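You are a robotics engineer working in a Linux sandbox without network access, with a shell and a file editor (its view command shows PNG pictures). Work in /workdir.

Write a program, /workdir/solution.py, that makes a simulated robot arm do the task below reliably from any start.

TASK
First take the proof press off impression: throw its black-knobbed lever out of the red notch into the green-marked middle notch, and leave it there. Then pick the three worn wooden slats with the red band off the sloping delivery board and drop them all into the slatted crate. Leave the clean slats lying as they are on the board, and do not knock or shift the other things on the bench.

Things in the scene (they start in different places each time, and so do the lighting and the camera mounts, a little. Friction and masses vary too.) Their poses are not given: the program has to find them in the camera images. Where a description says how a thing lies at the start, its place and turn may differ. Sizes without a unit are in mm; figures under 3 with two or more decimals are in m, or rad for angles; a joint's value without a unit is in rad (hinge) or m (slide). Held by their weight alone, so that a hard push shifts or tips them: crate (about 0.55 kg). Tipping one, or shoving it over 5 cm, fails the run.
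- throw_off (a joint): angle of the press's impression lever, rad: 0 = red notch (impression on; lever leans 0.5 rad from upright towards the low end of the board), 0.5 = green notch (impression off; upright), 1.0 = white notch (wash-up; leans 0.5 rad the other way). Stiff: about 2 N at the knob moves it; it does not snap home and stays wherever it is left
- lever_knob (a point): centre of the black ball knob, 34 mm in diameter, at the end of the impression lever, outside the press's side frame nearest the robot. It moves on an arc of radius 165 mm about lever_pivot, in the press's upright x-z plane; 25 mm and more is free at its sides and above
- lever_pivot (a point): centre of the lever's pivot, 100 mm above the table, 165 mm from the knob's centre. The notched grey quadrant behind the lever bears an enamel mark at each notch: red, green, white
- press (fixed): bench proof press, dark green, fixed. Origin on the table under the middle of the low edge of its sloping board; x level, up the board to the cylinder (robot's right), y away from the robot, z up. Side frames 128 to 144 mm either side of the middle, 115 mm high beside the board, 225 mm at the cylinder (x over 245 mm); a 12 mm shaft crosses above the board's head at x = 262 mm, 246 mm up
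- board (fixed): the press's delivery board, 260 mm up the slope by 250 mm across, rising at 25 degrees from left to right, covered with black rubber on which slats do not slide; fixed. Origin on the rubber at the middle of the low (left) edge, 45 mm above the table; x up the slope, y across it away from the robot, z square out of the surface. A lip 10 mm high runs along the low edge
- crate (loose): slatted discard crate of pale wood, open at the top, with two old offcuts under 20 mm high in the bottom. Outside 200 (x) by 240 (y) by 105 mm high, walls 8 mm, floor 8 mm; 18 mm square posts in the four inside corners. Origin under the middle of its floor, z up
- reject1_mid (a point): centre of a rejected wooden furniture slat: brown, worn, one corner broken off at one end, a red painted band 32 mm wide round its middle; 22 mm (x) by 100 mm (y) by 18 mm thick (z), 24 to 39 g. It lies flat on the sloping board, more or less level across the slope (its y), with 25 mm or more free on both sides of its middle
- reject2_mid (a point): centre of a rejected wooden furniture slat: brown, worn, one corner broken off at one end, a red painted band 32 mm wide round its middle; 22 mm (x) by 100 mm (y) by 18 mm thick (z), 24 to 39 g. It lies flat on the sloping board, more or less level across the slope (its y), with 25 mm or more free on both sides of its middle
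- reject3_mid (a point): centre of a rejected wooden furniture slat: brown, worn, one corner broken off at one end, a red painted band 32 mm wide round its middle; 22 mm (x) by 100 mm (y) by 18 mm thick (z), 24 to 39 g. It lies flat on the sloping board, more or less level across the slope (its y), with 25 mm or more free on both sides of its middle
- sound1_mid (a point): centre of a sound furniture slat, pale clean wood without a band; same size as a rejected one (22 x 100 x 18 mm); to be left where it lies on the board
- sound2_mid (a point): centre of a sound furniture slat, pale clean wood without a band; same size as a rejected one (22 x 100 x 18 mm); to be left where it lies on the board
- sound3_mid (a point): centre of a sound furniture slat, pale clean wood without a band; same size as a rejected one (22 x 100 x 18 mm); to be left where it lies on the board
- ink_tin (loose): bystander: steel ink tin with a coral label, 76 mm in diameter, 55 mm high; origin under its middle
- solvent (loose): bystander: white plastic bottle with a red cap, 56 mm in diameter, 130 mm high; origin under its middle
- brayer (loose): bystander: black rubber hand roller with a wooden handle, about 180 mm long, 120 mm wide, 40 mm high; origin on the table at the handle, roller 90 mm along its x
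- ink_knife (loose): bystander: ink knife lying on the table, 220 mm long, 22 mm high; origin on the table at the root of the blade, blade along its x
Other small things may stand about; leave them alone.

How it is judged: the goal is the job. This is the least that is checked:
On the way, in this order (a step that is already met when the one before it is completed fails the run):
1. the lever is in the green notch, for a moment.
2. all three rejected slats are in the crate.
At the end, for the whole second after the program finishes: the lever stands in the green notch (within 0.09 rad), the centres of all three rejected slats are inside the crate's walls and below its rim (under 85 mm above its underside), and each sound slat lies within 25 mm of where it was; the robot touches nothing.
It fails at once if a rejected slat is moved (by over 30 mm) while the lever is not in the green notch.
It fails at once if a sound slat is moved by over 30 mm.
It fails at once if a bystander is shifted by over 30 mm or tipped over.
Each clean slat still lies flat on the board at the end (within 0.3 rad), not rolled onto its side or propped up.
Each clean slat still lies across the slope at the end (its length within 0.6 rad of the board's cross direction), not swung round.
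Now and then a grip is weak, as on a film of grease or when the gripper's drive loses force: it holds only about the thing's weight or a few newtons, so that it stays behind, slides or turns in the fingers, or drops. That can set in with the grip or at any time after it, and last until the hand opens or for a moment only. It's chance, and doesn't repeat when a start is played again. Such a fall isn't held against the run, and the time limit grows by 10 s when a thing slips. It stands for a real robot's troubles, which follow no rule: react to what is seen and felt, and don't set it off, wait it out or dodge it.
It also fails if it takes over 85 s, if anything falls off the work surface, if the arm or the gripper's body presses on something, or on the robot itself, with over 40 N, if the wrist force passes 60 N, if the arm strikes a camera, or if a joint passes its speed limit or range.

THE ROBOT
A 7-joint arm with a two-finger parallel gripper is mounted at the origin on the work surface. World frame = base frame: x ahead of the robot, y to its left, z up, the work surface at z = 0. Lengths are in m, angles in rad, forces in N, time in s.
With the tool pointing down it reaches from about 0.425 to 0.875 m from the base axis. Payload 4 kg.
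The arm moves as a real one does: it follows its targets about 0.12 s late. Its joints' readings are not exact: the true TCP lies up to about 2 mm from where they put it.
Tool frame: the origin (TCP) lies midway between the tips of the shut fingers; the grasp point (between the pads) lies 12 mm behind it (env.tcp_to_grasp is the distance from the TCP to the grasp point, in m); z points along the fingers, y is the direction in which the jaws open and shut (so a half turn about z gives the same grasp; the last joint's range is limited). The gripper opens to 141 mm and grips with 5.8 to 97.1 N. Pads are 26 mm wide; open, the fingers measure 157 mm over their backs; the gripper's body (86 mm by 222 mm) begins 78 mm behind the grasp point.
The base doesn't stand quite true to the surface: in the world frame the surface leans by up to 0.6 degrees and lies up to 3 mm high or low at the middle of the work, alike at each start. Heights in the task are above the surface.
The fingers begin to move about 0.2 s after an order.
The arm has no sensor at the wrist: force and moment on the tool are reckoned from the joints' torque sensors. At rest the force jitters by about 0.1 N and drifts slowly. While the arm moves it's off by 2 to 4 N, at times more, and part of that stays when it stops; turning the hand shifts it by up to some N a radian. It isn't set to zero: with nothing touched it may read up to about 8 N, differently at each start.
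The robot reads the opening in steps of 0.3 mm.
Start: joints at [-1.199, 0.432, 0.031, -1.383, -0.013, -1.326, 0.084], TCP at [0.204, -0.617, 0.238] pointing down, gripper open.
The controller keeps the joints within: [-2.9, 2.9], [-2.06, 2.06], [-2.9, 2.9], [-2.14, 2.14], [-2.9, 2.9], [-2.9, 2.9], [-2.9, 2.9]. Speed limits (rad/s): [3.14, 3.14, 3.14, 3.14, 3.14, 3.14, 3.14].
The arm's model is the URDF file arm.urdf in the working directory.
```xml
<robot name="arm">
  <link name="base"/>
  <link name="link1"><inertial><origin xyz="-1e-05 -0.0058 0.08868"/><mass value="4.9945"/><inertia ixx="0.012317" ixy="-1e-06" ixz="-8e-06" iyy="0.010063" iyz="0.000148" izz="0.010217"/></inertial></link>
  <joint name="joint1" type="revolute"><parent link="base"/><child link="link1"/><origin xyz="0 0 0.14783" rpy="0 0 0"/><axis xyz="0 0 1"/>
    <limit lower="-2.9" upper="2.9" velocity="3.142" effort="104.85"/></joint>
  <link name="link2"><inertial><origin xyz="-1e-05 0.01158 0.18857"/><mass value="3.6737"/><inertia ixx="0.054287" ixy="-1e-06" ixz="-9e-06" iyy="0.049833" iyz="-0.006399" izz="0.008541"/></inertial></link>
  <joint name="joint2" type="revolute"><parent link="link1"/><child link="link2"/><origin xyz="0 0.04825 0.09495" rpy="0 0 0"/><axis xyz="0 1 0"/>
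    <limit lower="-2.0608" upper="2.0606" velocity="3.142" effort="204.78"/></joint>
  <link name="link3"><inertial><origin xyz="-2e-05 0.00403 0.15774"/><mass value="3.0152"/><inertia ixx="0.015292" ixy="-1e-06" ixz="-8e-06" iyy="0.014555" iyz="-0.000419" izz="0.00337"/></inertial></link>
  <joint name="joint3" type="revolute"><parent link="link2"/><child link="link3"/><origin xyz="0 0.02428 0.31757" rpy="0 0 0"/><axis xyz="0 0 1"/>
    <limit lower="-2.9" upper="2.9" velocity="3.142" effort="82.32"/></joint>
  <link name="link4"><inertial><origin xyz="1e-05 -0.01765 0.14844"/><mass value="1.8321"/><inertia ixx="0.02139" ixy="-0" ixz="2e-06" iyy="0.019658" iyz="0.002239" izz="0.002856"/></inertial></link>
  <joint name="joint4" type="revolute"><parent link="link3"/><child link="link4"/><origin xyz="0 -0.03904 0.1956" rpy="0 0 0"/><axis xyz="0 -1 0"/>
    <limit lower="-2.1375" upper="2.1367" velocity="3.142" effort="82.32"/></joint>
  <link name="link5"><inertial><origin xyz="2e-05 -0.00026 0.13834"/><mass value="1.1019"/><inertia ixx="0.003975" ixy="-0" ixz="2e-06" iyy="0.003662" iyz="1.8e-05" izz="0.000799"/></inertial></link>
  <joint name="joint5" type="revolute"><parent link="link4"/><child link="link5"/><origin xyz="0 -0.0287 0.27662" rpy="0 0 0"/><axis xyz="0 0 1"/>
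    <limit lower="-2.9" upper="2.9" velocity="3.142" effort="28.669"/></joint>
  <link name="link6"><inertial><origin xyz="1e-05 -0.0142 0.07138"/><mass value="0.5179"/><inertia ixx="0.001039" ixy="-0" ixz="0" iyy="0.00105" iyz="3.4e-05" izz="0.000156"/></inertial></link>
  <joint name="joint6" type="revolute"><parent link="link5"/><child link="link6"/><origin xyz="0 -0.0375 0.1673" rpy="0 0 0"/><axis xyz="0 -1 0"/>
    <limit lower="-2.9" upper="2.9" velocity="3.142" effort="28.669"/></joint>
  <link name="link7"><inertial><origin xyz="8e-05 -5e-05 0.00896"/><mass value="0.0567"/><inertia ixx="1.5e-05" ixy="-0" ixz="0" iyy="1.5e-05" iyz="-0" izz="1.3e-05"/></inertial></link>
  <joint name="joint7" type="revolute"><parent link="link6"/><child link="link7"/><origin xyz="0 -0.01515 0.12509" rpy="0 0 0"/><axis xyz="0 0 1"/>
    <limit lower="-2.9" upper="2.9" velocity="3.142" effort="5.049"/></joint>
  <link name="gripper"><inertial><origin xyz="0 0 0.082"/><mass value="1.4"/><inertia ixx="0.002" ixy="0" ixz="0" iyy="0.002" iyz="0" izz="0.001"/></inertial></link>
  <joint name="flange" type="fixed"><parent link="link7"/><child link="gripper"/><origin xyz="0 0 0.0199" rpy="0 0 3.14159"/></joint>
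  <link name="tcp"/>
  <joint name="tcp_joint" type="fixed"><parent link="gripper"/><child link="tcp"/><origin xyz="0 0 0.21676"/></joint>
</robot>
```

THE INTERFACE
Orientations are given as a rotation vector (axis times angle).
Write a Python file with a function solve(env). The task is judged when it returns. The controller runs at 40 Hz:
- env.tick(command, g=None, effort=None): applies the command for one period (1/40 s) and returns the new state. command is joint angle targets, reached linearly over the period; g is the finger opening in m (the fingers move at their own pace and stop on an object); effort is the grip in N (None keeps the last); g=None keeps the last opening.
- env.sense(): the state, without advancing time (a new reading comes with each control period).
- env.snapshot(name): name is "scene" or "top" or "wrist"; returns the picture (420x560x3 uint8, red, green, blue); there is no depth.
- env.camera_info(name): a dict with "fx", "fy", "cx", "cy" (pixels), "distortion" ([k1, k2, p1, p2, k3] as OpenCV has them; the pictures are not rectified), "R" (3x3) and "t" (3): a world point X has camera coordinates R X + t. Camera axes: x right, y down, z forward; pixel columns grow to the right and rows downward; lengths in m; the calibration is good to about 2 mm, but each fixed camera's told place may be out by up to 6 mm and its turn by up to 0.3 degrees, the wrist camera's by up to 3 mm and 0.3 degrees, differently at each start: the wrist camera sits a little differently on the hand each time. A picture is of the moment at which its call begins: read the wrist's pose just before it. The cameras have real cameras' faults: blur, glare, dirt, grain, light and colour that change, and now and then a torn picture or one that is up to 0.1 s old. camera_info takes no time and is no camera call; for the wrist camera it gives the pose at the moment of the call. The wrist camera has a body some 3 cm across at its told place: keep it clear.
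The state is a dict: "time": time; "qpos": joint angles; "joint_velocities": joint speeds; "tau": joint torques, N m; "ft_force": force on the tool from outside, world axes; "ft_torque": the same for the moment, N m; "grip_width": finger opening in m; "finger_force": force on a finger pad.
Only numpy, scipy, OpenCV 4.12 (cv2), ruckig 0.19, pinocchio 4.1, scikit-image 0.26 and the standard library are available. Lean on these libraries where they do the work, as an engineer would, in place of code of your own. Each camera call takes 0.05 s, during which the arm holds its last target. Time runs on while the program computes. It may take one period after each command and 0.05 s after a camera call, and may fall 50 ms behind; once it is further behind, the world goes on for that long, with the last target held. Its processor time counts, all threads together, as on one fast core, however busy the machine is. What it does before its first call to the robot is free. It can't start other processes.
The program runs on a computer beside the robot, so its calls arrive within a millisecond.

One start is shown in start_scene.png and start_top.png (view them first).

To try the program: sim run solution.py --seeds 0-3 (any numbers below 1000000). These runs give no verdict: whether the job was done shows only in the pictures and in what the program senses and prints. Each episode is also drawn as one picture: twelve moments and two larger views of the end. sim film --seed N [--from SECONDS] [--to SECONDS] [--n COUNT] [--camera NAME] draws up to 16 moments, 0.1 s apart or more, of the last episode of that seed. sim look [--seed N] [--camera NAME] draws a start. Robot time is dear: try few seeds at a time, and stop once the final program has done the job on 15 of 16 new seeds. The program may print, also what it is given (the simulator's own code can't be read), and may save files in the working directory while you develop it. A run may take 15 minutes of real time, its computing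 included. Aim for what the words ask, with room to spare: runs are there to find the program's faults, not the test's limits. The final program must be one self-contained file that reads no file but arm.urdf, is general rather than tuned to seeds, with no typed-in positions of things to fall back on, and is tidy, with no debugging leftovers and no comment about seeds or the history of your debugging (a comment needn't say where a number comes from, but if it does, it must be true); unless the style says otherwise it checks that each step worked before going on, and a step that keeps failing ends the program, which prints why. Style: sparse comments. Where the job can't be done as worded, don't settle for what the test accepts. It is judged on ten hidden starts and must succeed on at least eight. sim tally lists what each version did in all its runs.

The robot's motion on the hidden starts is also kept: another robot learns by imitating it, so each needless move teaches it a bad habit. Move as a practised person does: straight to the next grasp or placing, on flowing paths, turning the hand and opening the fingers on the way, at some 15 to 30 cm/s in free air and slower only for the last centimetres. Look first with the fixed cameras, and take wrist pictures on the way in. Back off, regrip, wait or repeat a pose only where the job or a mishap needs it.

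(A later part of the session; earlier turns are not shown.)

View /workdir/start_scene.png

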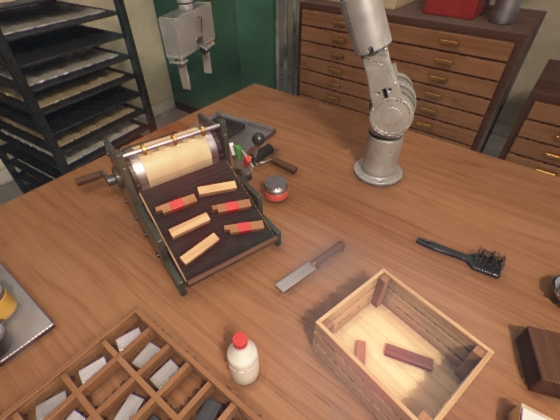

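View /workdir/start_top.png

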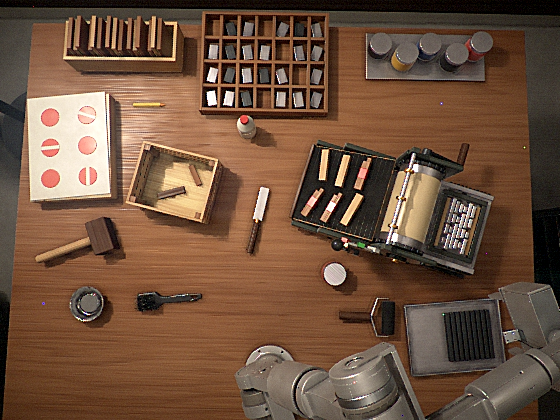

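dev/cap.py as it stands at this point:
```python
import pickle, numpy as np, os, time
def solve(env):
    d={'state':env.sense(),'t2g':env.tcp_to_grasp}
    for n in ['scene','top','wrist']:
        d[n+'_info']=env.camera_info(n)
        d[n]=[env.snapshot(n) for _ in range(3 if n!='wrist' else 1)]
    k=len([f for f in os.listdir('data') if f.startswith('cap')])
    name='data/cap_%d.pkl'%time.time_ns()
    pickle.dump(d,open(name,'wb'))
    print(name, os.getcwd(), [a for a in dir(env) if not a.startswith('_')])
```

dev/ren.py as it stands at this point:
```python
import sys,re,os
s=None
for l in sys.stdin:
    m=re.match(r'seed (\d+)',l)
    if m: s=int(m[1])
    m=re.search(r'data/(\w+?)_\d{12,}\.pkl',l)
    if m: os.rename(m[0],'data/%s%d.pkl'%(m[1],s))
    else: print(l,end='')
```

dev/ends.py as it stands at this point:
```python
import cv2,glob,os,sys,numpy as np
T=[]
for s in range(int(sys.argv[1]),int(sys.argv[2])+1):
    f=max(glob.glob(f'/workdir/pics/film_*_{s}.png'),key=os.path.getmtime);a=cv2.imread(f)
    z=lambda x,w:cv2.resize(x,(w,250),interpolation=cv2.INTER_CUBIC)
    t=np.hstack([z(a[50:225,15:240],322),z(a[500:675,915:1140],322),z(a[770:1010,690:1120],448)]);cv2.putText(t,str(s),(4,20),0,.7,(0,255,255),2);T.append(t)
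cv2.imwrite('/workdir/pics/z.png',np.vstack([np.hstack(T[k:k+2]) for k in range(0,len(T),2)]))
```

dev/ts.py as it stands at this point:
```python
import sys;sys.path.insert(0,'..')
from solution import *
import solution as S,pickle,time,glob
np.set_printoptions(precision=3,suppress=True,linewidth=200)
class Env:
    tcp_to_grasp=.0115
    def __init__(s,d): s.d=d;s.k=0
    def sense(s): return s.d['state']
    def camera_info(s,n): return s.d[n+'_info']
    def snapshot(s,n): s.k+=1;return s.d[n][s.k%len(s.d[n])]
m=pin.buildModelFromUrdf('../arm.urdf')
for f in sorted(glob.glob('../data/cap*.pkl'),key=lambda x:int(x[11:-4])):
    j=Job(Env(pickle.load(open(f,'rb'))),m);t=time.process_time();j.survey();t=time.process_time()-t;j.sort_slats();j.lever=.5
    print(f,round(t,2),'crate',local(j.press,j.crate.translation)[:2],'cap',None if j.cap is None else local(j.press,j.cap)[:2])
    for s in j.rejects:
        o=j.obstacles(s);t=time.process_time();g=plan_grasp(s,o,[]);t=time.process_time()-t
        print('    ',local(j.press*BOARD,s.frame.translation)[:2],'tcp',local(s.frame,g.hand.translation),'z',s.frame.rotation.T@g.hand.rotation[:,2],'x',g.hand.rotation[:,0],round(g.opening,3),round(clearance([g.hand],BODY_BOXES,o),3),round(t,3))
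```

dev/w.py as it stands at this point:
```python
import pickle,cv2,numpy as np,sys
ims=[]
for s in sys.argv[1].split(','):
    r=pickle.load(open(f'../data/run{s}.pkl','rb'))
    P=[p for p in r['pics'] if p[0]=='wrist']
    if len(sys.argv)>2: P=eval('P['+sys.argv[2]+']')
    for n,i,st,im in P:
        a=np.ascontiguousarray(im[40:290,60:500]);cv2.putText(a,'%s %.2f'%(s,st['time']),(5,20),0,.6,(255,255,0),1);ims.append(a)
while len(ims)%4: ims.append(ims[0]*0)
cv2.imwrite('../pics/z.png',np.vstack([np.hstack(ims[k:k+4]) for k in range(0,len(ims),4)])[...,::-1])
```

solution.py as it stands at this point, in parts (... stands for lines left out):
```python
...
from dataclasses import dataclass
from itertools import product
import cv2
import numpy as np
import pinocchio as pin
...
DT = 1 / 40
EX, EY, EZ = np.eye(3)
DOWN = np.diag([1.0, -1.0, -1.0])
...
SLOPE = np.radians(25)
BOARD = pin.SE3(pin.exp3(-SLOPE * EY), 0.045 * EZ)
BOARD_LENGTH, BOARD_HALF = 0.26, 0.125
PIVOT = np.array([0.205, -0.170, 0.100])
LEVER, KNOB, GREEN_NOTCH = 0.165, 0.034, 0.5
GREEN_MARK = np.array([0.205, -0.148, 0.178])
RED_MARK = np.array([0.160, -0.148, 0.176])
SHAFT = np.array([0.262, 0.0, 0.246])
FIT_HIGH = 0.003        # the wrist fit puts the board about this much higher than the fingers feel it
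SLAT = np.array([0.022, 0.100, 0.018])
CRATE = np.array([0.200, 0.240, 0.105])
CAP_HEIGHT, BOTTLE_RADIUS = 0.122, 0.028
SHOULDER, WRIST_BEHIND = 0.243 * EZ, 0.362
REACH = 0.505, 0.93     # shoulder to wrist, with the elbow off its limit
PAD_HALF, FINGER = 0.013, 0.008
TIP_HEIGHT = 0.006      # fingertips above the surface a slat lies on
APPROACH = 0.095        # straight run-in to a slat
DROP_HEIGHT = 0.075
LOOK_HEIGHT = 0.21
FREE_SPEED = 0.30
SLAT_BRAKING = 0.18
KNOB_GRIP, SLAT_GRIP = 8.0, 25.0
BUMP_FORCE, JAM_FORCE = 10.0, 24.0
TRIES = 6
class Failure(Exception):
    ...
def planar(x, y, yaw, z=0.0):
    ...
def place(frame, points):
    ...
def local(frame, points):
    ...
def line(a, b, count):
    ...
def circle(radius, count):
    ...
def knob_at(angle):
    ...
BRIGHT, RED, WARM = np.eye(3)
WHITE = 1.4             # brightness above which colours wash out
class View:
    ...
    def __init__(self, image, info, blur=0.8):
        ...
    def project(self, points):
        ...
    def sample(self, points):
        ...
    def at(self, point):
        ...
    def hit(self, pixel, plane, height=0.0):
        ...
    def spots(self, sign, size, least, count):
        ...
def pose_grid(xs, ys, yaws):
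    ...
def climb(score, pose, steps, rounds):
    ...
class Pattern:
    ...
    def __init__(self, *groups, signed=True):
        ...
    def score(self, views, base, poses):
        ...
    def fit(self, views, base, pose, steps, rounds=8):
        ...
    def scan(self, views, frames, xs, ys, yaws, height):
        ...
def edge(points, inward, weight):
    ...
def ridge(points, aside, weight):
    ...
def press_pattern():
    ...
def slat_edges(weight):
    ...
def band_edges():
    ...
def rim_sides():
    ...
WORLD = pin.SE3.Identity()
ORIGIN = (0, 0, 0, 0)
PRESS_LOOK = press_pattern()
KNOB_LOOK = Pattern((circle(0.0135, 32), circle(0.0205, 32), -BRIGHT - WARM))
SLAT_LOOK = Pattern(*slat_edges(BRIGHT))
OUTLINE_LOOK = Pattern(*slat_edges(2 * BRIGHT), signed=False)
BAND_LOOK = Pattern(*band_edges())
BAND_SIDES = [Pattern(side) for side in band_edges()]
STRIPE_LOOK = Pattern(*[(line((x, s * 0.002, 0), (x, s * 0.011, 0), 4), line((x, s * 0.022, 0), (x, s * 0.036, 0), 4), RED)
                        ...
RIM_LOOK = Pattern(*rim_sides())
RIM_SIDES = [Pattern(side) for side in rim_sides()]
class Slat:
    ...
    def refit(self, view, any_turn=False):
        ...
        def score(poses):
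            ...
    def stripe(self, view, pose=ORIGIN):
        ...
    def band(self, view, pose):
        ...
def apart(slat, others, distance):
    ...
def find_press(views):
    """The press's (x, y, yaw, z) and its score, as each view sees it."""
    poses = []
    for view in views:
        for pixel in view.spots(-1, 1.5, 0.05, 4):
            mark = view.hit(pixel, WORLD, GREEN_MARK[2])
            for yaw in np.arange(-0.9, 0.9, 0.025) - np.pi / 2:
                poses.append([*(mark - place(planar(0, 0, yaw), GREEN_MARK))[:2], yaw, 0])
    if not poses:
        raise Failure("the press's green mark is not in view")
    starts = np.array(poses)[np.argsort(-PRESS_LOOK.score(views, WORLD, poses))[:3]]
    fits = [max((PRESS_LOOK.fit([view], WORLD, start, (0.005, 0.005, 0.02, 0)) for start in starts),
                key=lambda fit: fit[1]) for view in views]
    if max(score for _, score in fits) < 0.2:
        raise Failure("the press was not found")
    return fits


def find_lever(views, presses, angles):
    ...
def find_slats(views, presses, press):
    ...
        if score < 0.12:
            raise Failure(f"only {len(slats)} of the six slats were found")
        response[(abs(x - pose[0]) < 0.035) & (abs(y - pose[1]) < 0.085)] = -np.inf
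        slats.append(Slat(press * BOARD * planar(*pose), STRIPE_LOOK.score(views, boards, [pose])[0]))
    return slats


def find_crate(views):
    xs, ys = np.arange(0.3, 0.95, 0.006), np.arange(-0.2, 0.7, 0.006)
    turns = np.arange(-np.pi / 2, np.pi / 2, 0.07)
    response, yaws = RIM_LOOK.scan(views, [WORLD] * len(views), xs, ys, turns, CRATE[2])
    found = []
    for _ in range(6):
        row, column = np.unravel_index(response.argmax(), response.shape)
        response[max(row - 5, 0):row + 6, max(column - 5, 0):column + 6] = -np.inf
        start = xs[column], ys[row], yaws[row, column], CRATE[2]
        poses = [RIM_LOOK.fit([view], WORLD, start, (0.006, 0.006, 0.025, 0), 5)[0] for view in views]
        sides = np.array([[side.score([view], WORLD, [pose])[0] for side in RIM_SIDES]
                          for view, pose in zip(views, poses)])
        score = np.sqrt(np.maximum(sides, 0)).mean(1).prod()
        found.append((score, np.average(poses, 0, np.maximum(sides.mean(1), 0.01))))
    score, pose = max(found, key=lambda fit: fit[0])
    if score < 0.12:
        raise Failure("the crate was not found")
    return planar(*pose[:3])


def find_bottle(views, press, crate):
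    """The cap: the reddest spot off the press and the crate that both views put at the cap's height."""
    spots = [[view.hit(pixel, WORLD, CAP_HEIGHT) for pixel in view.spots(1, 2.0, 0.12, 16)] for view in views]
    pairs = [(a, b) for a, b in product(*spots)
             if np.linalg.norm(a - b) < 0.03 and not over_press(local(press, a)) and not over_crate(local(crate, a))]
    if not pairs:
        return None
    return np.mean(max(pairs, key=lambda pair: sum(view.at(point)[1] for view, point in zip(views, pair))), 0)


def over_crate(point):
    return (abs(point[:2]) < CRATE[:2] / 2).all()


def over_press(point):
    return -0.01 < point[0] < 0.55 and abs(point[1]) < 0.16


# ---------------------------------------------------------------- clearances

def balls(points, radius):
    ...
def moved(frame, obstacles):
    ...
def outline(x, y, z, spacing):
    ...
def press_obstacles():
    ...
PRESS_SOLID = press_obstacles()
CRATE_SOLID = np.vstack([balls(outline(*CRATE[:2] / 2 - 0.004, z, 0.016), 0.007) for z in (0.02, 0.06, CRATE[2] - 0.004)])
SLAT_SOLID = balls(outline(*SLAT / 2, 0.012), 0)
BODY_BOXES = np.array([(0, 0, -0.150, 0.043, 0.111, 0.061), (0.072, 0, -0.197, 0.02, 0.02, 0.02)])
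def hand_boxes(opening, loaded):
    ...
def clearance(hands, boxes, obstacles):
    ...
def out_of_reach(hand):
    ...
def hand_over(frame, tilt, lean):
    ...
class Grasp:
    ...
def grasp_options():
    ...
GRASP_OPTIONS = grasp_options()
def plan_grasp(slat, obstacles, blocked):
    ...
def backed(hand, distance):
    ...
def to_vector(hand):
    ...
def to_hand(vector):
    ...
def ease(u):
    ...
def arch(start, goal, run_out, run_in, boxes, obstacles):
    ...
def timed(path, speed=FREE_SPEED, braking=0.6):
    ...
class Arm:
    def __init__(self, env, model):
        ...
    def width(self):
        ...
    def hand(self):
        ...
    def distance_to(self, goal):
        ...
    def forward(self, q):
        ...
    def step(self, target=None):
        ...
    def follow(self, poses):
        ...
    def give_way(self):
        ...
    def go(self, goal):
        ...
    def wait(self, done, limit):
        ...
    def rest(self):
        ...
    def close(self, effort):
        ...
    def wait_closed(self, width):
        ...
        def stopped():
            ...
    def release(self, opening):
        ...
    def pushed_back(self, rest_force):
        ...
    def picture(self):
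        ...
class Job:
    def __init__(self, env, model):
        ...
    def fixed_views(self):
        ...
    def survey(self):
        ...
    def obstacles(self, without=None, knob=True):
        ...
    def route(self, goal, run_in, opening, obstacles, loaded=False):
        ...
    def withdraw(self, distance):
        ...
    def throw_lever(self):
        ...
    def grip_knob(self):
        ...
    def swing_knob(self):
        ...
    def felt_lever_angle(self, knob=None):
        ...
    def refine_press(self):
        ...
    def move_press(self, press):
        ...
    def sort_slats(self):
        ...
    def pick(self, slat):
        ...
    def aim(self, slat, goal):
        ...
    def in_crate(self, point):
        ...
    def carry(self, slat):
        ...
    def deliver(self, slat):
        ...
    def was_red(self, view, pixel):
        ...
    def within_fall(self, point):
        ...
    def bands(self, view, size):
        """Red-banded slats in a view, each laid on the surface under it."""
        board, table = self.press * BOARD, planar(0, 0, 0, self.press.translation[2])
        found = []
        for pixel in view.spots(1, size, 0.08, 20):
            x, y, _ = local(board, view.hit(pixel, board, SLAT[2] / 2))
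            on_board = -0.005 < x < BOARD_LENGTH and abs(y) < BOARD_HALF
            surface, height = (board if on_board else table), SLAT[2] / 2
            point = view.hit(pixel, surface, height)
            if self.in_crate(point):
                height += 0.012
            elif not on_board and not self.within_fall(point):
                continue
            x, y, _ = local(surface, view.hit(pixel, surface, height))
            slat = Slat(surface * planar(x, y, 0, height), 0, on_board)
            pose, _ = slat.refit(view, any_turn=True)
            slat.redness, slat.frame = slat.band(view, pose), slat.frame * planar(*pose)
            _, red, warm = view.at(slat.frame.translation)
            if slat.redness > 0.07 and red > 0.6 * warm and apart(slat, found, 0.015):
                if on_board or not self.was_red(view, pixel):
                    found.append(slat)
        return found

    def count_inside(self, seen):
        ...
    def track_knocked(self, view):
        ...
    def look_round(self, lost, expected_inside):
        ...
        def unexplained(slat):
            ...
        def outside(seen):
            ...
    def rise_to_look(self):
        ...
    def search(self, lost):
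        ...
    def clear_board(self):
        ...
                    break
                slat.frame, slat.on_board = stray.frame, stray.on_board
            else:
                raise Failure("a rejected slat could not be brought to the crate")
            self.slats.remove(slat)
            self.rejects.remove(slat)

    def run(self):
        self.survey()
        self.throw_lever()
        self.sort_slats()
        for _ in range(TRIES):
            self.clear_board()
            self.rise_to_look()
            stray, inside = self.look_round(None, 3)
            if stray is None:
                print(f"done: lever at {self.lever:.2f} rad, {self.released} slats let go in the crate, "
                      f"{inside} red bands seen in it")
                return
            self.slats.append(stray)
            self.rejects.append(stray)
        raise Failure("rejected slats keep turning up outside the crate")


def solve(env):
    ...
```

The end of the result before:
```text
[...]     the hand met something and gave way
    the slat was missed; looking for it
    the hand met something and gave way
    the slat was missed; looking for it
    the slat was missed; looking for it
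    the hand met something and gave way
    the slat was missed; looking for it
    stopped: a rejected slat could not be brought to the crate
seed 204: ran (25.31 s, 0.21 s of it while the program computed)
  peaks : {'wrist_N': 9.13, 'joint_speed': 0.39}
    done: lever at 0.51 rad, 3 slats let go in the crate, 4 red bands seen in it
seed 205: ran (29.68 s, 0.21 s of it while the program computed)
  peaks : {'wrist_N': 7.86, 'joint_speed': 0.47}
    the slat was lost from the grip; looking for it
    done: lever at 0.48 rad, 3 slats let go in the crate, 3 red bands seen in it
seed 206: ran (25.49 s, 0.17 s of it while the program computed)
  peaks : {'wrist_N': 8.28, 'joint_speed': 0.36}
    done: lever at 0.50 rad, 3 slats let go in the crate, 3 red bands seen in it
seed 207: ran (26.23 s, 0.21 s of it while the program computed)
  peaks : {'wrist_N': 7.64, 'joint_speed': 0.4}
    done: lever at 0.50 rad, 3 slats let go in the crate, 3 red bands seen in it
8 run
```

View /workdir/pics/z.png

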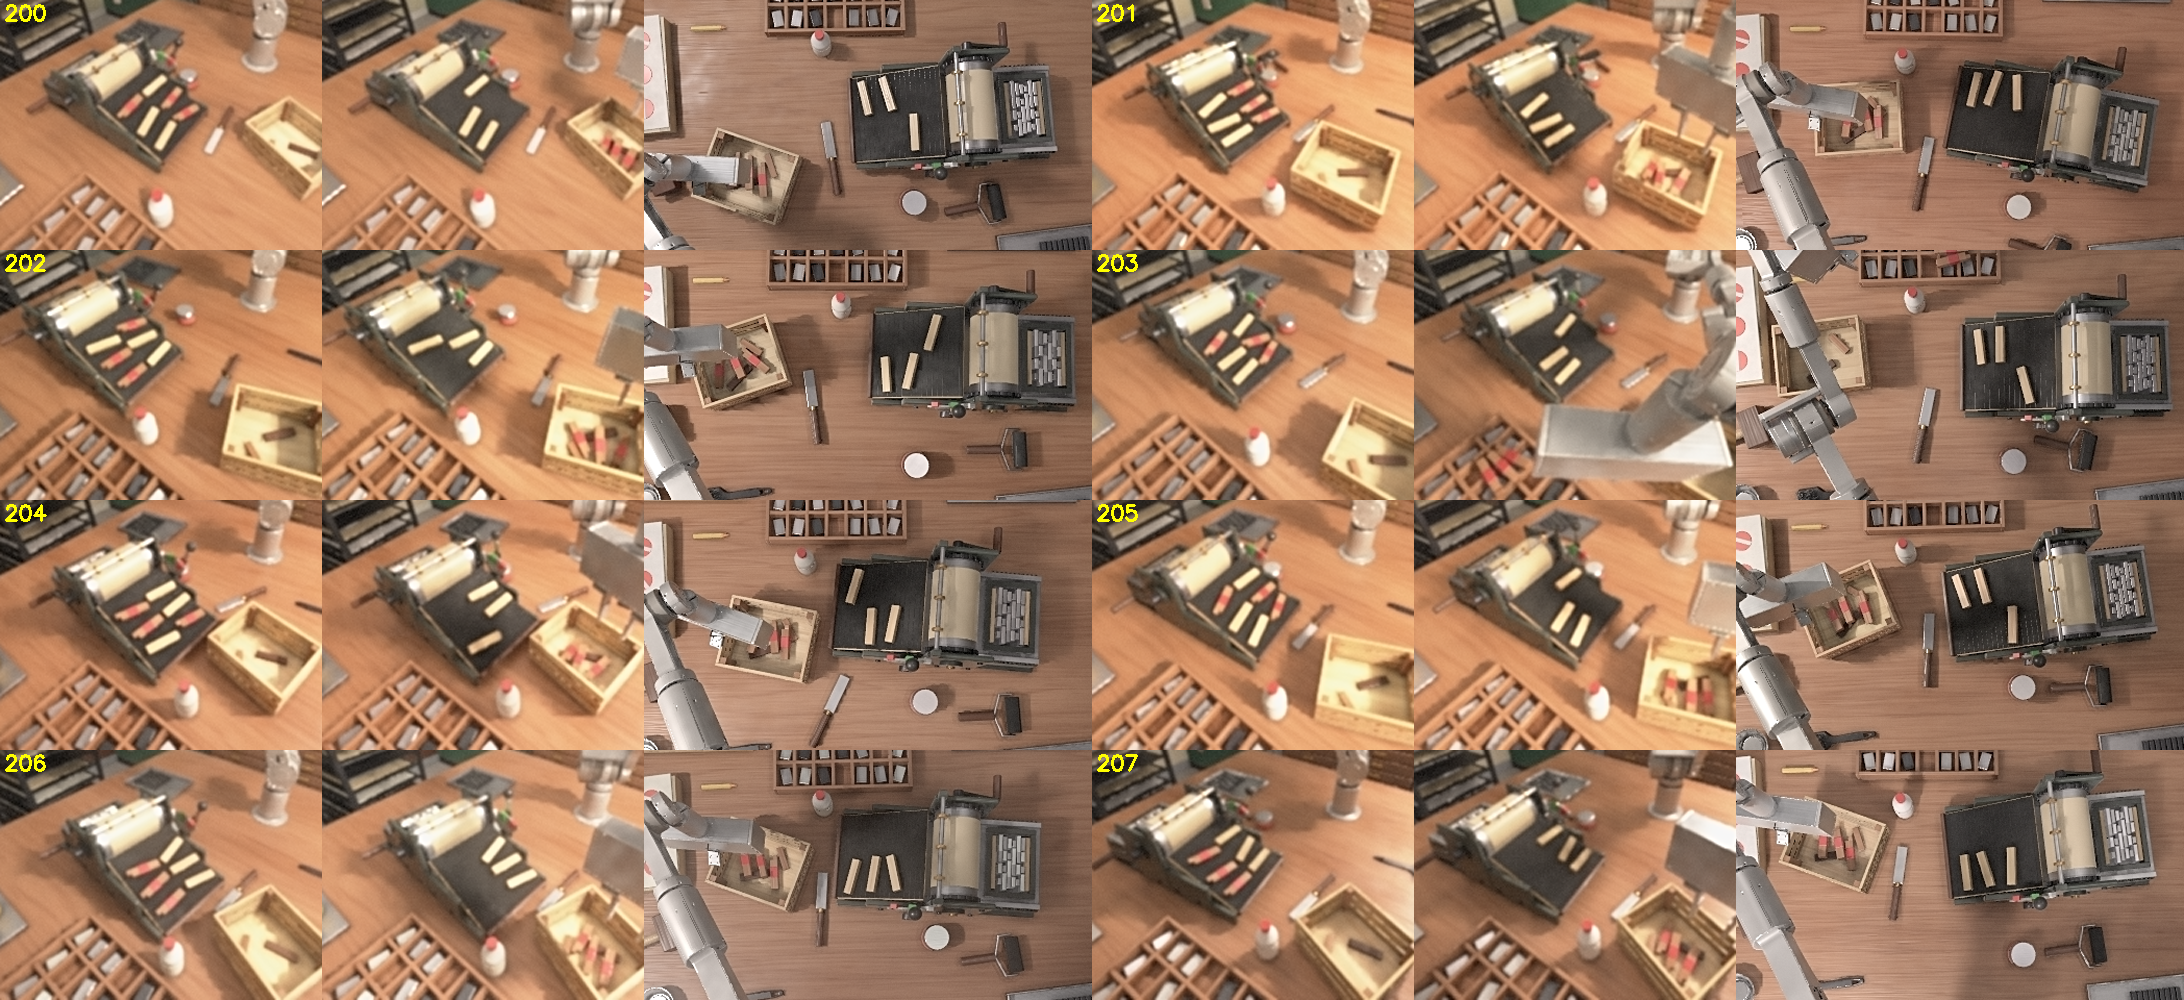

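```bash
cd /workdir; sim run dev/cap.py --seeds 203 | python3 dev/ren.py >/dev/null; cd dev; cat > tc2.py <<'E'
exec(open('ts.py').read().split("for f in sorted")[0])
import inspect
exec(inspect.getsource(find_crate).replace("        found.append(","        print(np.array(start),response.max(),sides.ravel(),score)\n        found.append("),S.__dict__)
d=pickle.load(open('../data/cap203.pkl','rb'));j=Job(Env(d),m);j.survey()
cv2.imwrite('../pics/z.png',np.hstack([d['top'][0],d['scene'][0]])[...,::-1])
E
python3 tc2.py
```

View /workdir/pics/z.png

```text
[0.606 0.358 0.109 0.105] 204.46164 [0.806 0.864 0.657 0.919 0.076 0.025 0.005 0.004] 0.12690319933143862
[ 0.93   0.088 -1.571  0.105] 202.16534 [0.593 0.141 0.754 0.692 0.001 0.343 0.073 0.   ] 0.15685934266644438
[ 0.93  -0.026 -1.571  0.105] 197.83643 [ 0.758  0.231  0.784  0.687 -0.003  0.355  0.06   0.03 ] 0.1941891444946424
[ 0.93   0.034 -1.571  0.105] 169.34819 [ 0.724  0.2    0.769  0.689 -0.027  0.42   0.081  0.   ] 0.17532215453836497
[0.6   0.406 0.109 0.105] 165.244 [ 0.701  0.724  0.031  0.352  0.07   0.013 -0.003  0.049] 0.09203193039763823
[ 0.894 -0.05  -1.571  0.105] 162.88287 [ 0.215  0.636  0.299  0.167  0.24  -0.051  0.094  0.133] 0.1608060361109037
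```

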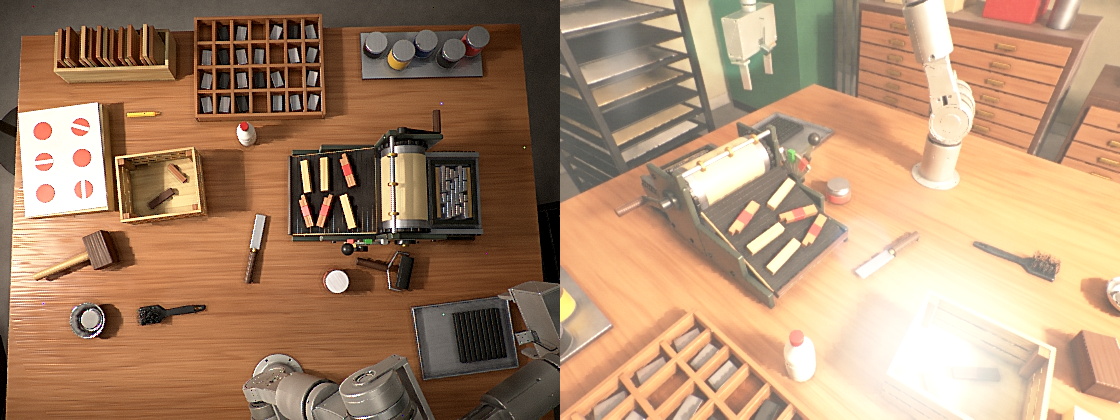

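```bash
cd /workdir; python3 - <<'E'
s=open('solution.py').read()
def rep(a,b):
    global s
    assert s.count(a)==1,(a,s.count(a))
    s=s.replace(a,b)
def cut(a,b,new):
    global s
    i=s.index(a);j=s.index(b,i);s=s[:i]+new+s[j:]
cut("def find_crate","def over_crate",'''def find_crate(views):
    """A pale rim within the arm's reach; glare may hide it from one of the views."""
    xs, ys = np.arange(0.25, 0.95, 0.006), np.arange(-0.2, 0.75, 0.006)
    turns = np.arange(-np.pi / 2, np.pi / 2, 0.07)
    response, yaws = RIM_LOOK.scan(views, [WORLD] * len(views), xs, ys, turns, CRATE[2])
    radius = np.hypot(*np.meshgrid(xs, ys))
    response[(radius < 0.38) | (radius > 0.86)] = -np.inf
    found = []
    for _ in range(6):
        row, column = np.unravel_index(response.argmax(), response.shape)
        response[max(row - 5, 0):row + 6, max(column - 5, 0):column + 6] = -np.inf
        start = xs[column], ys[row], yaws[row, column], CRATE[2]
        poses = [RIM_LOOK.fit([view], WORLD, start, (0.006, 0.006, 0.025, 0), 5)[0] for view in views]
        sides = np.array([[side.score([view], WORLD, [pose])[0] for side in RIM_SIDES]
                          for view, pose in zip(views, poses)])
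        scores = np.maximum(sides, 0.01).prod(1) ** 0.25
        found.append((scores.sum(), np.average(poses, 0, scores)))
    score, pose = max(found, key=lambda fit: fit[0])
    if score < 0.25:
        raise Failure("the crate was not found")
    return planar(*pose[:3])


def find_bottle(views, press, crate):
    """The cap: the reddest spot near the board's low end, best if both views put it at the cap's height."""
    spots = []
    for view in views:
        points = [view.hit(pixel, WORLD, CAP_HEIGHT) for pixel in view.spots(1, 2.0, 0.12, 16)]
        spots.append([(view.at(point)[1], point) for point in points
                      if np.linalg.norm(local(press, point)[:2] - (-0.1, 0.1)) < 0.25
                      and not over_press(local(press, point)) and not over_crate(local(crate, point))])
    pairs = [(red + also, (a + b) / 2) for (red, a), (also, b) in product(*spots) if np.linalg.norm(a - b) < 0.03]
    return max(pairs or sum(spots, []), key=lambda spot: spot[0], default=(0, None))[1]


''')
open('solution.py','w').write(s)
E
cd dev; cat > tg.py <<'E'
exec(open('ts.py').read().split("for f in sorted")[0])
import inspect,copy
exec(inspect.getsource(find_crate).replace("    if score < 0.25","    global CS;CS=(score,max([s for s,p in found if np.linalg.norm(p[:2]-pose[:2])>.1],default=0))\n    if score < 0.25"),S.__dict__)
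Y,X=np.mgrid[:420,:560];out={}
for f in sorted(glob.glob('../data/cap*.pkl'),key=lambda x:int(x[11:-4])):
    d=pickle.load(open(f,'rb'));j=Job(Env(d),m);j.survey();j.sort_slats();out.setdefault('plain',[]).append(S.CS)
    if f[11:-4] in('203','109'): print(f,j.crate.translation,S.CS,local(j.press,j.cap))
    for k,c in enumerate(('top','scene')):
      for nm,P in(('crate',j.crate.translation),('board',j.press.act(np.array([.1,0,.1])))):
        u=j.first_views[k].project(P[None])[0];g=260*np.exp(-((X-u[0])**2+(Y-u[1])**2)/2/75**2)[...,None]
        e=dict(d);e[c]=[np.clip(x+g,0,255).astype('u1') for x in d[c]];q=Job(Env(e),m)
        try:
            q.survey();q.sort_slats();out.setdefault(c+nm,[]).append(S.CS)
            er=[np.linalg.norm(q.crate.translation-j.crate.translation),np.linalg.norm(q.press.act(PIVOT)-j.press.act(PIVOT)),max(min(np.linalg.norm(a.frame.translation-b.frame.translation) for b in q.rejects) for a in j.rejects),9 if q.cap is None else np.linalg.norm(q.cap-j.cap)]
            if max(er)>.016: print(f[11:-4],c,nm,np.array(er))
        except Failure as x: print(f[11:-4],c,nm,x)
for k,v in out.items(): v=np.array(v);print(k,len(v),v[:,0].min(),v[:,1].max(),(v[:,0]-v[:,1]).min())
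E
OMP_NUM_THREADS=1 python3 tg.py
```

```text
0 scene crate [0.016 0.001 0.012 0.003]
0 scene board [0.017 0.003 0.015 0.003]
6 top board the press was not found
9 scene crate [0.329 0.001 0.002 0.335]
11 scene crate the crate was not found
11 scene board the three red-banded slats can't be told from the clean ones
12 scene board the three red-banded slats can't be told from the clean ones
13 top crate [0.016 0.002 0.003 0.   ]
13 top board [0.017 0.009 0.014 0.   ]
13 scene board the three red-banded slats can't be told from the clean ones
14 scene board the three red-banded slats can't be told from the clean ones
102 top board [0.    0.023 0.018 0.   ]
102 scene crate [0.016 0.    0.001 0.001]
102 scene board [0.017 0.002 0.005 0.001]
103 scene crate [0.016 0.    0.001 0.   ]
105 top board [0.009 0.009 0.016 0.003]
106 scene board the three red-banded slats can't be told from the clean ones
../data/cap109.pkl [0.635 0.226 0.   ] (np.float64(0.868256361802122), np.float64(0.22520090776673155)) [-0.15   0.179  0.122]
109 top crate [0.018 0.002 0.002 0.012]
109 top board [0.018 0.021 0.014 0.003]
110 top board the press was not found
112 top board [0.    0.017 0.01  0.002]
115 top board [0.    0.022 0.012 0.   ]
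118 top crate the crate was not found
118 top board the crate was not found
119 top board the press was not found
122 scene board the three red-banded slats can't be told from the clean ones
127 top board [0.    0.024 0.022 0.004]
128 top board [0.    0.19  0.164 9.   ]
131 scene board the three red-banded slats can't be told from the clean ones
../data/cap203.pkl [0.607 0.358 0.   ] (np.float64(0.8246020997215981), np.float64(0.25162241538133884)) [-0.142  0.204  0.122]
203 top crate [0.452 0.    0.001 0.   ]
203 top board the press was not found
plain 53 0.7331185091980547 0.4443187884155603 0.42457919767010344
topcrate 52 0.2504244013871381 0.4080461085752305 0.007047763174704125
topboard 48 0.6109832280328776 0.3746531125094368 0.4037052088591486
scenecrate 52 0.2986686628204005 0.44205478391633646 0.03269537542784173
sceneboard 46 0.4504451115678068 0.4321977146121856 0.15141446861114055
```

```bash
cd /workdir; python3 - <<'E'
s=open('solution.py').read()
def rep(a,b):
    global s
    assert s.count(a)==1,(a,s.count(a))
    s=s.replace(a,b)
def cut(a,b,new):
    global s
    i=s.index(a);j=s.index(b,i);s=s[:i]+new+s[j:]
cut("    starts = np.array(poses)[","        raise Failure(\"the press was not found","""    scores = [PRESS_LOOK.score([view], WORLD, poses) for view in views]
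    starts = {int(i) for score in (sum(scores), *scores) for i in np.argsort(-score)[:3]}
    tries = [[PRESS_LOOK.fit([view], WORLD, poses[i], (0.005, 0.005, 0.02, 0)) for view in views] for i in starts]
    lead, _ = max(sum(tries, []), key=lambda fit: fit[1])
    fits = [max([fit for fit in column if np.linalg.norm(fit[0][:2] - lead[:2]) < 0.035], key=lambda fit: fit[1],
                default=(lead, 0)) for column in zip(*tries)]
    if max(score for _, score in fits) < 0.17:
""")
rep('''    def run(self):
        self.survey()
''','''    def run(self):
        for tries_left in (2, 1, 0):
            try:
                self.survey()
                break
            except Failure:
                if not tries_left:
                    raise
''')
open('solution.py','w').write(s)
E
cd dev; OMP_NUM_THREADS=1 python3 tg.py | grep -v "0.01[0-9] 0.00\|told"; cd ..; sim run solution.py --seeds 300-307 | grep -v 'drawn\|printed' | sed 's/(forces smoothed.*limit)//'; python3 dev/ends.py 300 307
```

View /workdir/pics/z.png

```text
9 scene crate [0.329 0.001 0.002 0.335]
11 scene crate the crate was not found
102 top board [0.    0.023 0.018 0.   ]
102 scene crate [0.016 0.    0.001 0.001]
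103 scene crate [0.016 0.    0.001 0.   ]
../data/cap109.pkl [0.635 0.226 0.   ] (np.float64(0.868256361802122), np.float64(0.22520090776673155)) [-0.146  0.178  0.122]
112 top board [0.    0.017 0.01  0.002]
115 top board [0.    0.022 0.012 0.   ]
118 top crate the crate was not found
118 top board the crate was not found
119 top board the press was not found
127 top board [0.    0.024 0.022 0.004]
../data/cap203.pkl [0.607 0.358 0.   ] (np.float64(0.8246020997215981), np.float64(0.25162241538133884)) [-0.142  0.204  0.122]
203 top crate [0.452 0.    0.001 0.   ]
203 top board the press was not found
plain 53 0.7331185091980547 0.4443187884155603 0.42457919767010344
topcrate 52 0.2504244013871381 0.4080461085752305 0.007047763174704125
topboard 50 0.6079952506645887 0.3746531125094368 0.4037131373273637
scenecrate 52 0.2986686628204005 0.44205478391633646 0.03269537542784173
sceneboard 46 0.450433191671795 0.4321977146121856 0.15144070422619316
seed 300: ran (27.0 s, 0.23 s of it while the program computed)
  peaks : {'wrist_N': 8.69, 'joint_speed': 0.49}
    done: lever at 0.50 rad, 3 slats let go in the crate, 3 red bands seen in it
seed 301: ran (27.03 s, 0.26 s of it while the program computed)
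  peaks : {'wrist_N': 7.96, 'joint_speed': 0.39}
    done: lever at 0.51 rad, 3 slats let go in the crate, 3 red bands seen in it
seed 302: ran (27.82 s, 0.24 s of it while the program computed)
  peaks : {'wrist_N': 8.54, 'joint_speed': 0.46}
    done: lever at 0.49 rad, 3 slats let go in the crate, 3 red bands seen in it
seed 303: ran (24.83 s, 0.21 s of it while the program computed)
  peaks : {'wrist_N': 8.25, 'joint_speed': 0.41}
    done: lever at 0.50 rad, 3 slats let go in the crate, 3 red bands seen in it
seed 304: ran (25.91 s, 0.21 s of it while the program computed)
  peaks : {'wrist_N': 8.07, 'joint_speed': 0.39}
    done: lever at 0.49 rad, 3 slats let go in the crate, 3 red bands seen in it
seed 305: ran (26.32 s, 0.19 s of it while the program computed)
  peaks : {'wrist_N': 8.43, 'joint_speed': 0.35}
    done: lever at 0.50 rad, 3 slats let go in the crate, 3 red bands seen in it
seed 306: ran (26.71 s, 0.23 s of it while the program computed)
  peaks : {'wrist_N': 6.0, 'joint_speed': 0.43}
    done: lever at 0.49 rad, 3 slats let go in the crate, 3 red bands seen in it
seed 307: ran (27.47 s, 0.24 s of it while the program computed)
  peaks : {'wrist_N': 7.39, 'joint_speed': 0.5}
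    done: lever at 0.51 rad, 3 slats let go in the crate, 3 red bands seen in it
8 run
```

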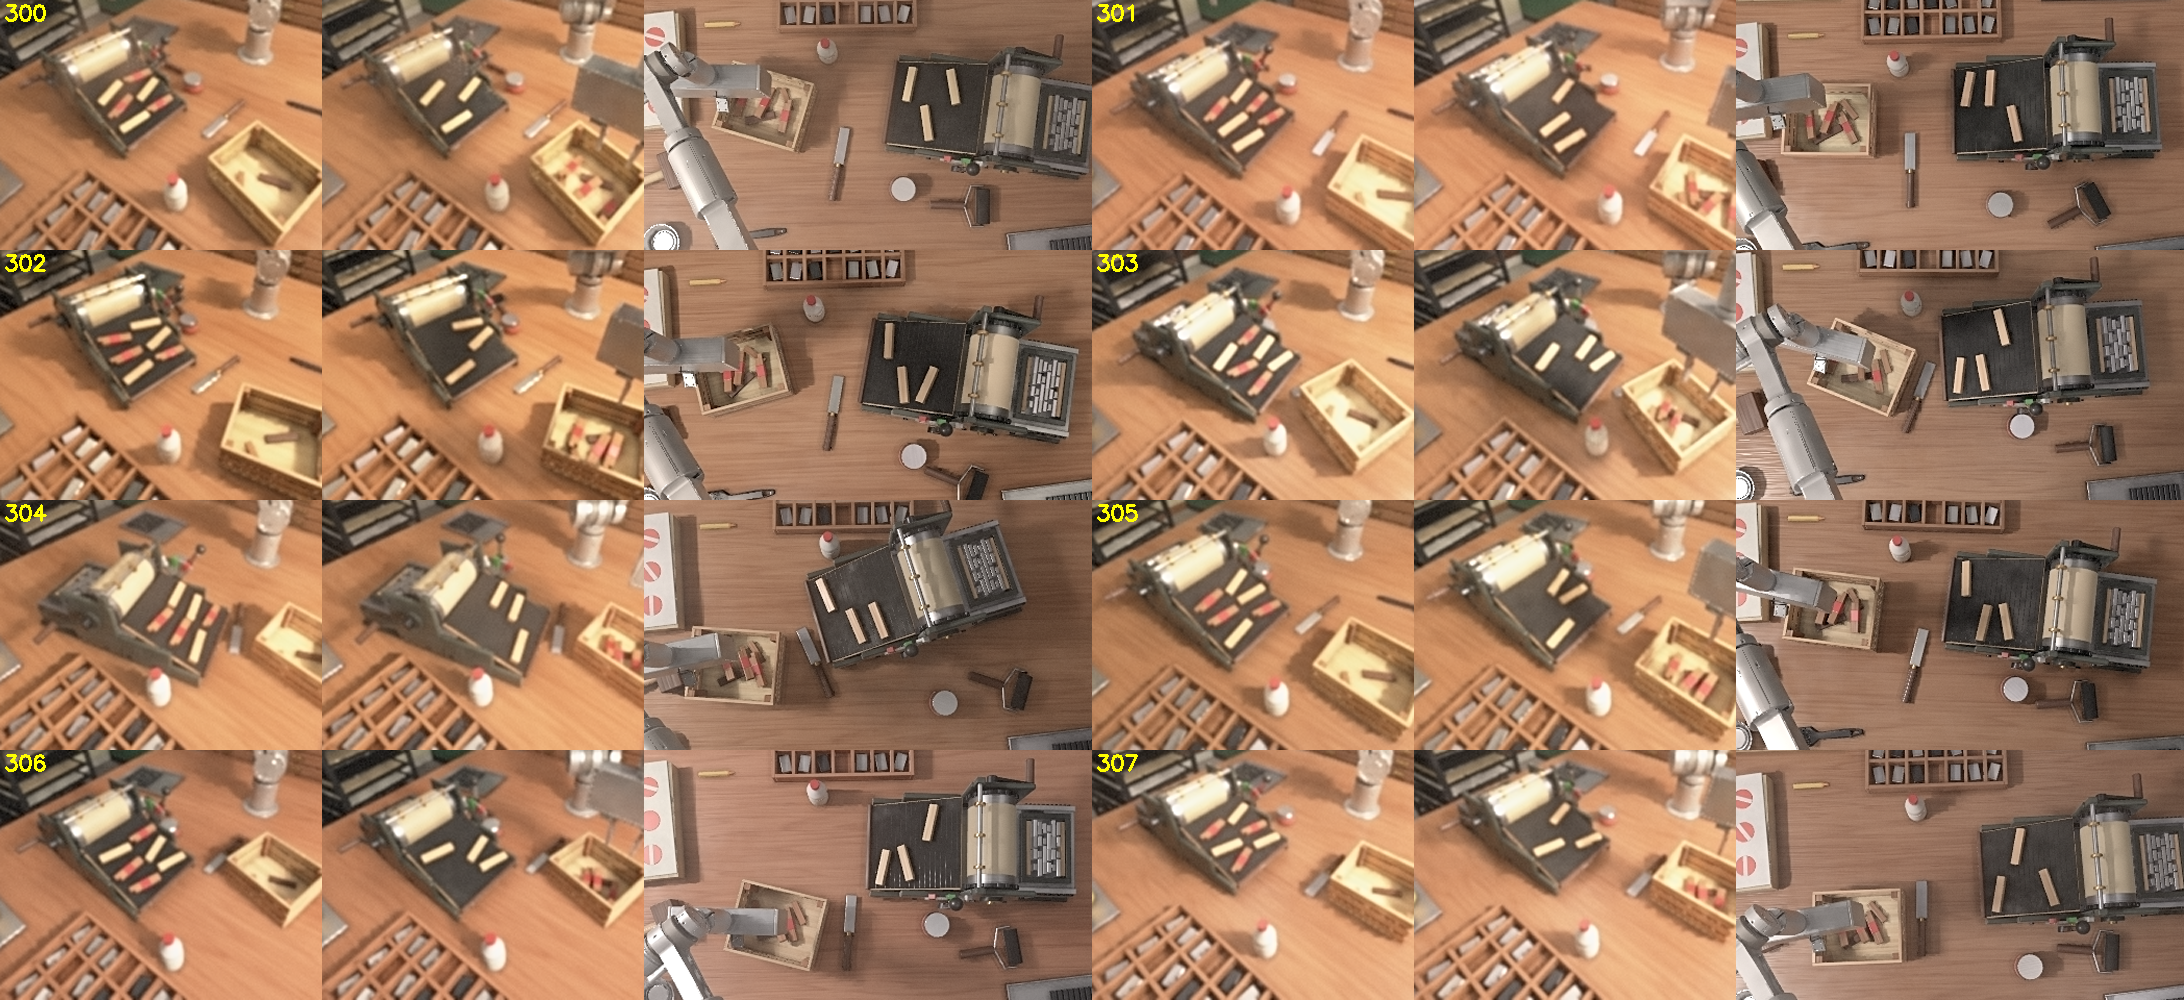

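```bash
cd /workdir; sim run solution.py --seeds 308-315 | grep -v 'drawn\|printed' | sed 's/(forces smoothed.*limit)//'; python3 dev/ends.py 308 315; sim tally | tail -8
```

View /workdir/pics/z.png

```text
seed 308: ran (28.71 s, 0.18 s of it while the program computed)
  peaks : {'wrist_N': 8.22, 'joint_speed': 0.48}
    done: lever at 0.48 rad, 3 slats let go in the crate, 3 red bands seen in it
seed 309: ran (27.57 s, 0.27 s of it while the program computed)
  peaks : {'wrist_N': 8.42, 'joint_speed': 0.52}
    done: lever at 0.50 rad, 3 slats let go in the crate, 3 red bands seen in it
seed 310: ran (25.99 s, 0.19 s of it while the program computed)
  peaks : {'wrist_N': 7.15, 'joint_speed': 0.39}
    done: lever at 0.49 rad, 3 slats let go in the crate, 3 red bands seen in it
seed 311: ran (25.23 s, 0.23 s of it while the program computed)
  peaks : {'wrist_N': 9.5, 'joint_speed': 0.35}
    done: lever at 0.48 rad, 3 slats let go in the crate, 3 red bands seen in it
seed 312: ran (26.73 s, 0.21 s of it while the program computed)
  peaks : {'wrist_N': 8.34, 'joint_speed': 0.44}
    done: lever at 0.51 rad, 3 slats let go in the crate, 3 red bands seen in it
seed 313: ran (25.06 s, 0.21 s of it while the program computed)
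  peaks : {'wrist_N': 7.5, 'joint_speed': 0.42}
    done: lever at 0.49 rad, 3 slats let go in the crate, 3 red bands seen in it
seed 314: ran (26.94 s, 0.19 s of it while the program computed)
  peaks : {'wrist_N': 9.09, 'joint_speed': 0.4}
    done: lever at 0.49 rad, 3 slats let go in the crate, 3 red bands seen in it
seed 315: ran (27.19 s, 0.22 s of it while the program computed)
  peaks : {'wrist_N': 7.76, 'joint_speed': 0.35}
    done: lever at 0.50 rad, 3 slats let go in the crate, 3 red bands seen in it
8 run
version 1, dev/cap.py: 2 runs, on seeds 0-1; peak wrist force 0 N, highest fall 0 mm
version 2, dev/cap.py: 53 runs, on seeds 0-15,100-135,203; peak wrist force 0 N, highest fall 0 mm
version 3, dev/survey.py: 1 runs, on seeds 4; peak wrist force 6 N, highest fall 0 mm
version 4, dev/wrap.py: 11 runs, on seeds 4,9,16-23; peak wrist force 19 N, highest fall 38 mm
version 5, dev/drop.py: 12 runs, on seeds 0-3,5-6; peak wrist force 59 N, highest fall 253 mm
version 6, dev/probe.py: 3 runs, on seeds 24-26; peak wrist force 18 N, highest fall 0 mm
version 7, solution.py: 8 runs, on seeds 200-207; peak wrist force 20 N, highest fall 38 mm
version 8, solution.py as it stands: 16 runs, on seeds 300-315; peak wrist force 10 N, highest fall 39 mm
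```

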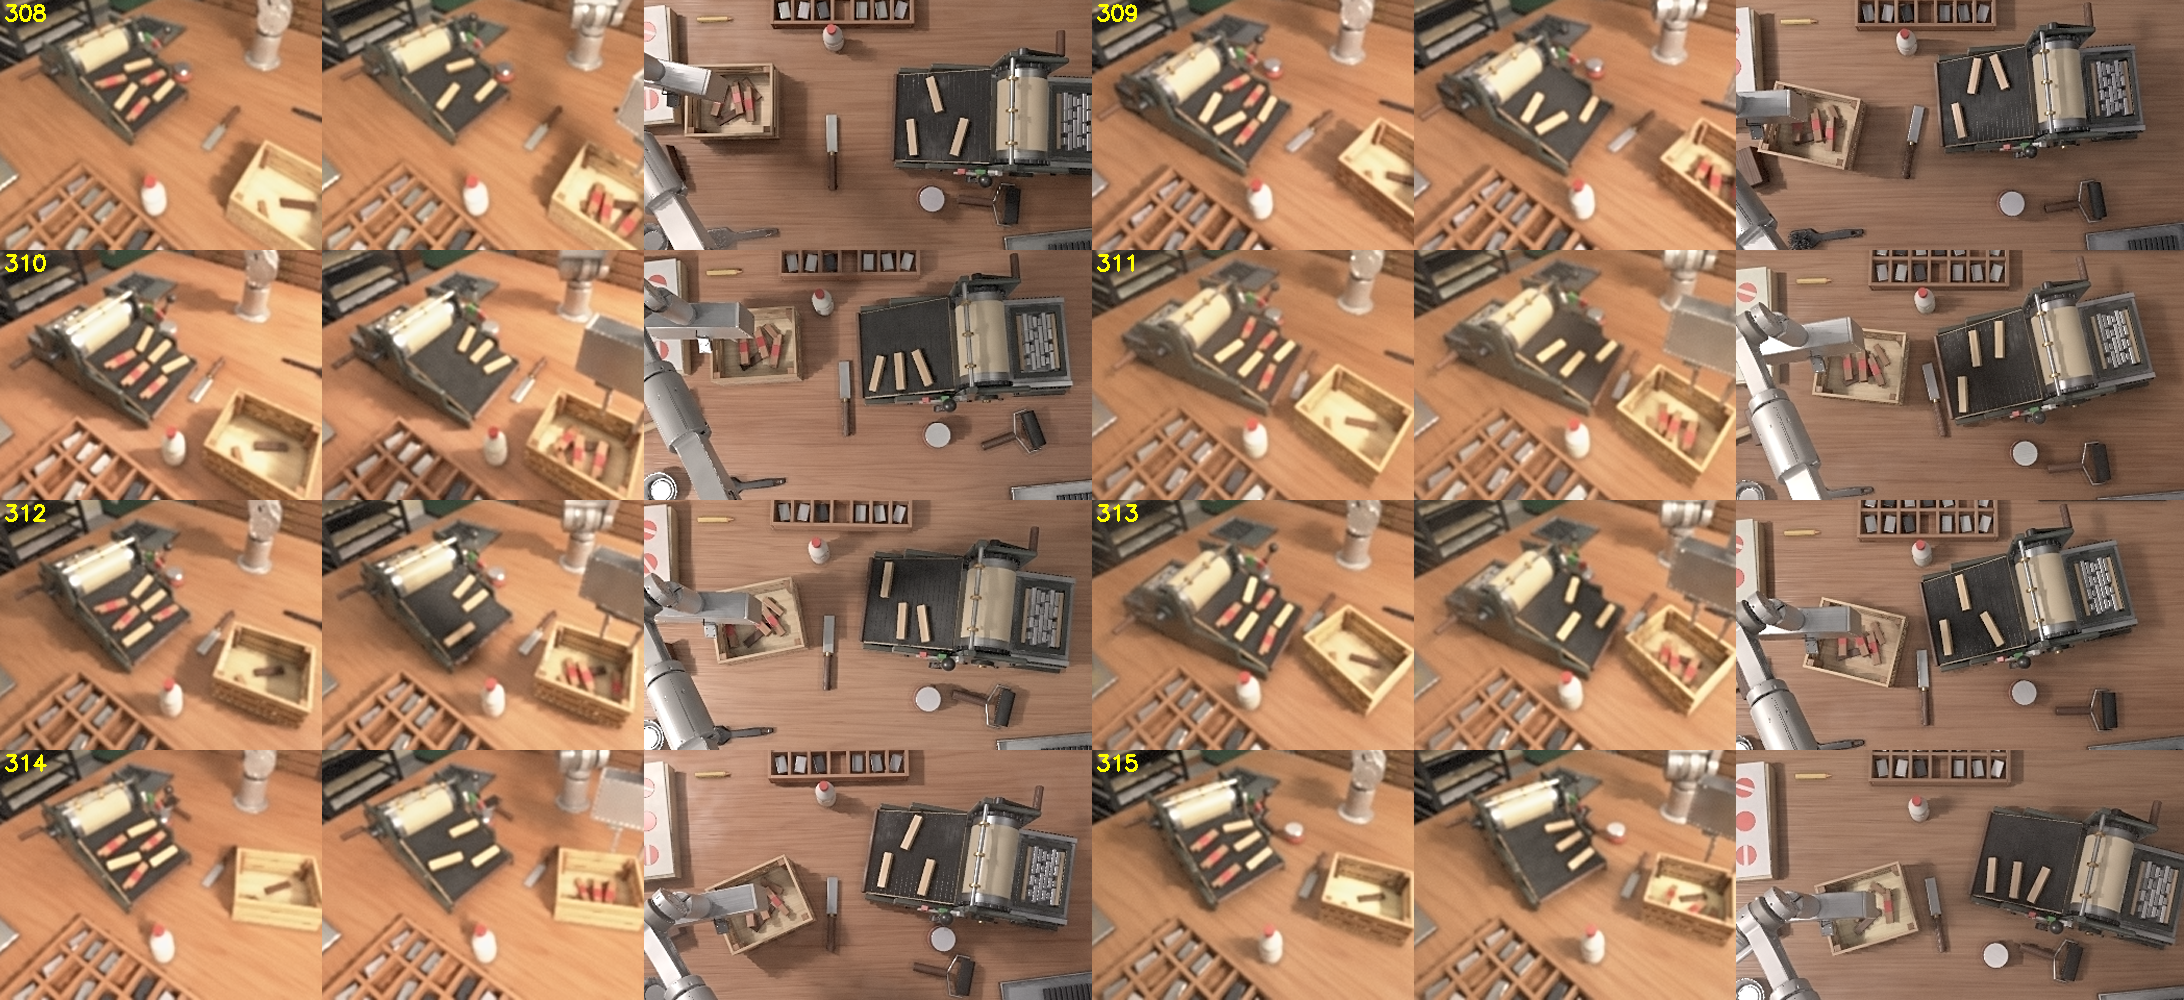

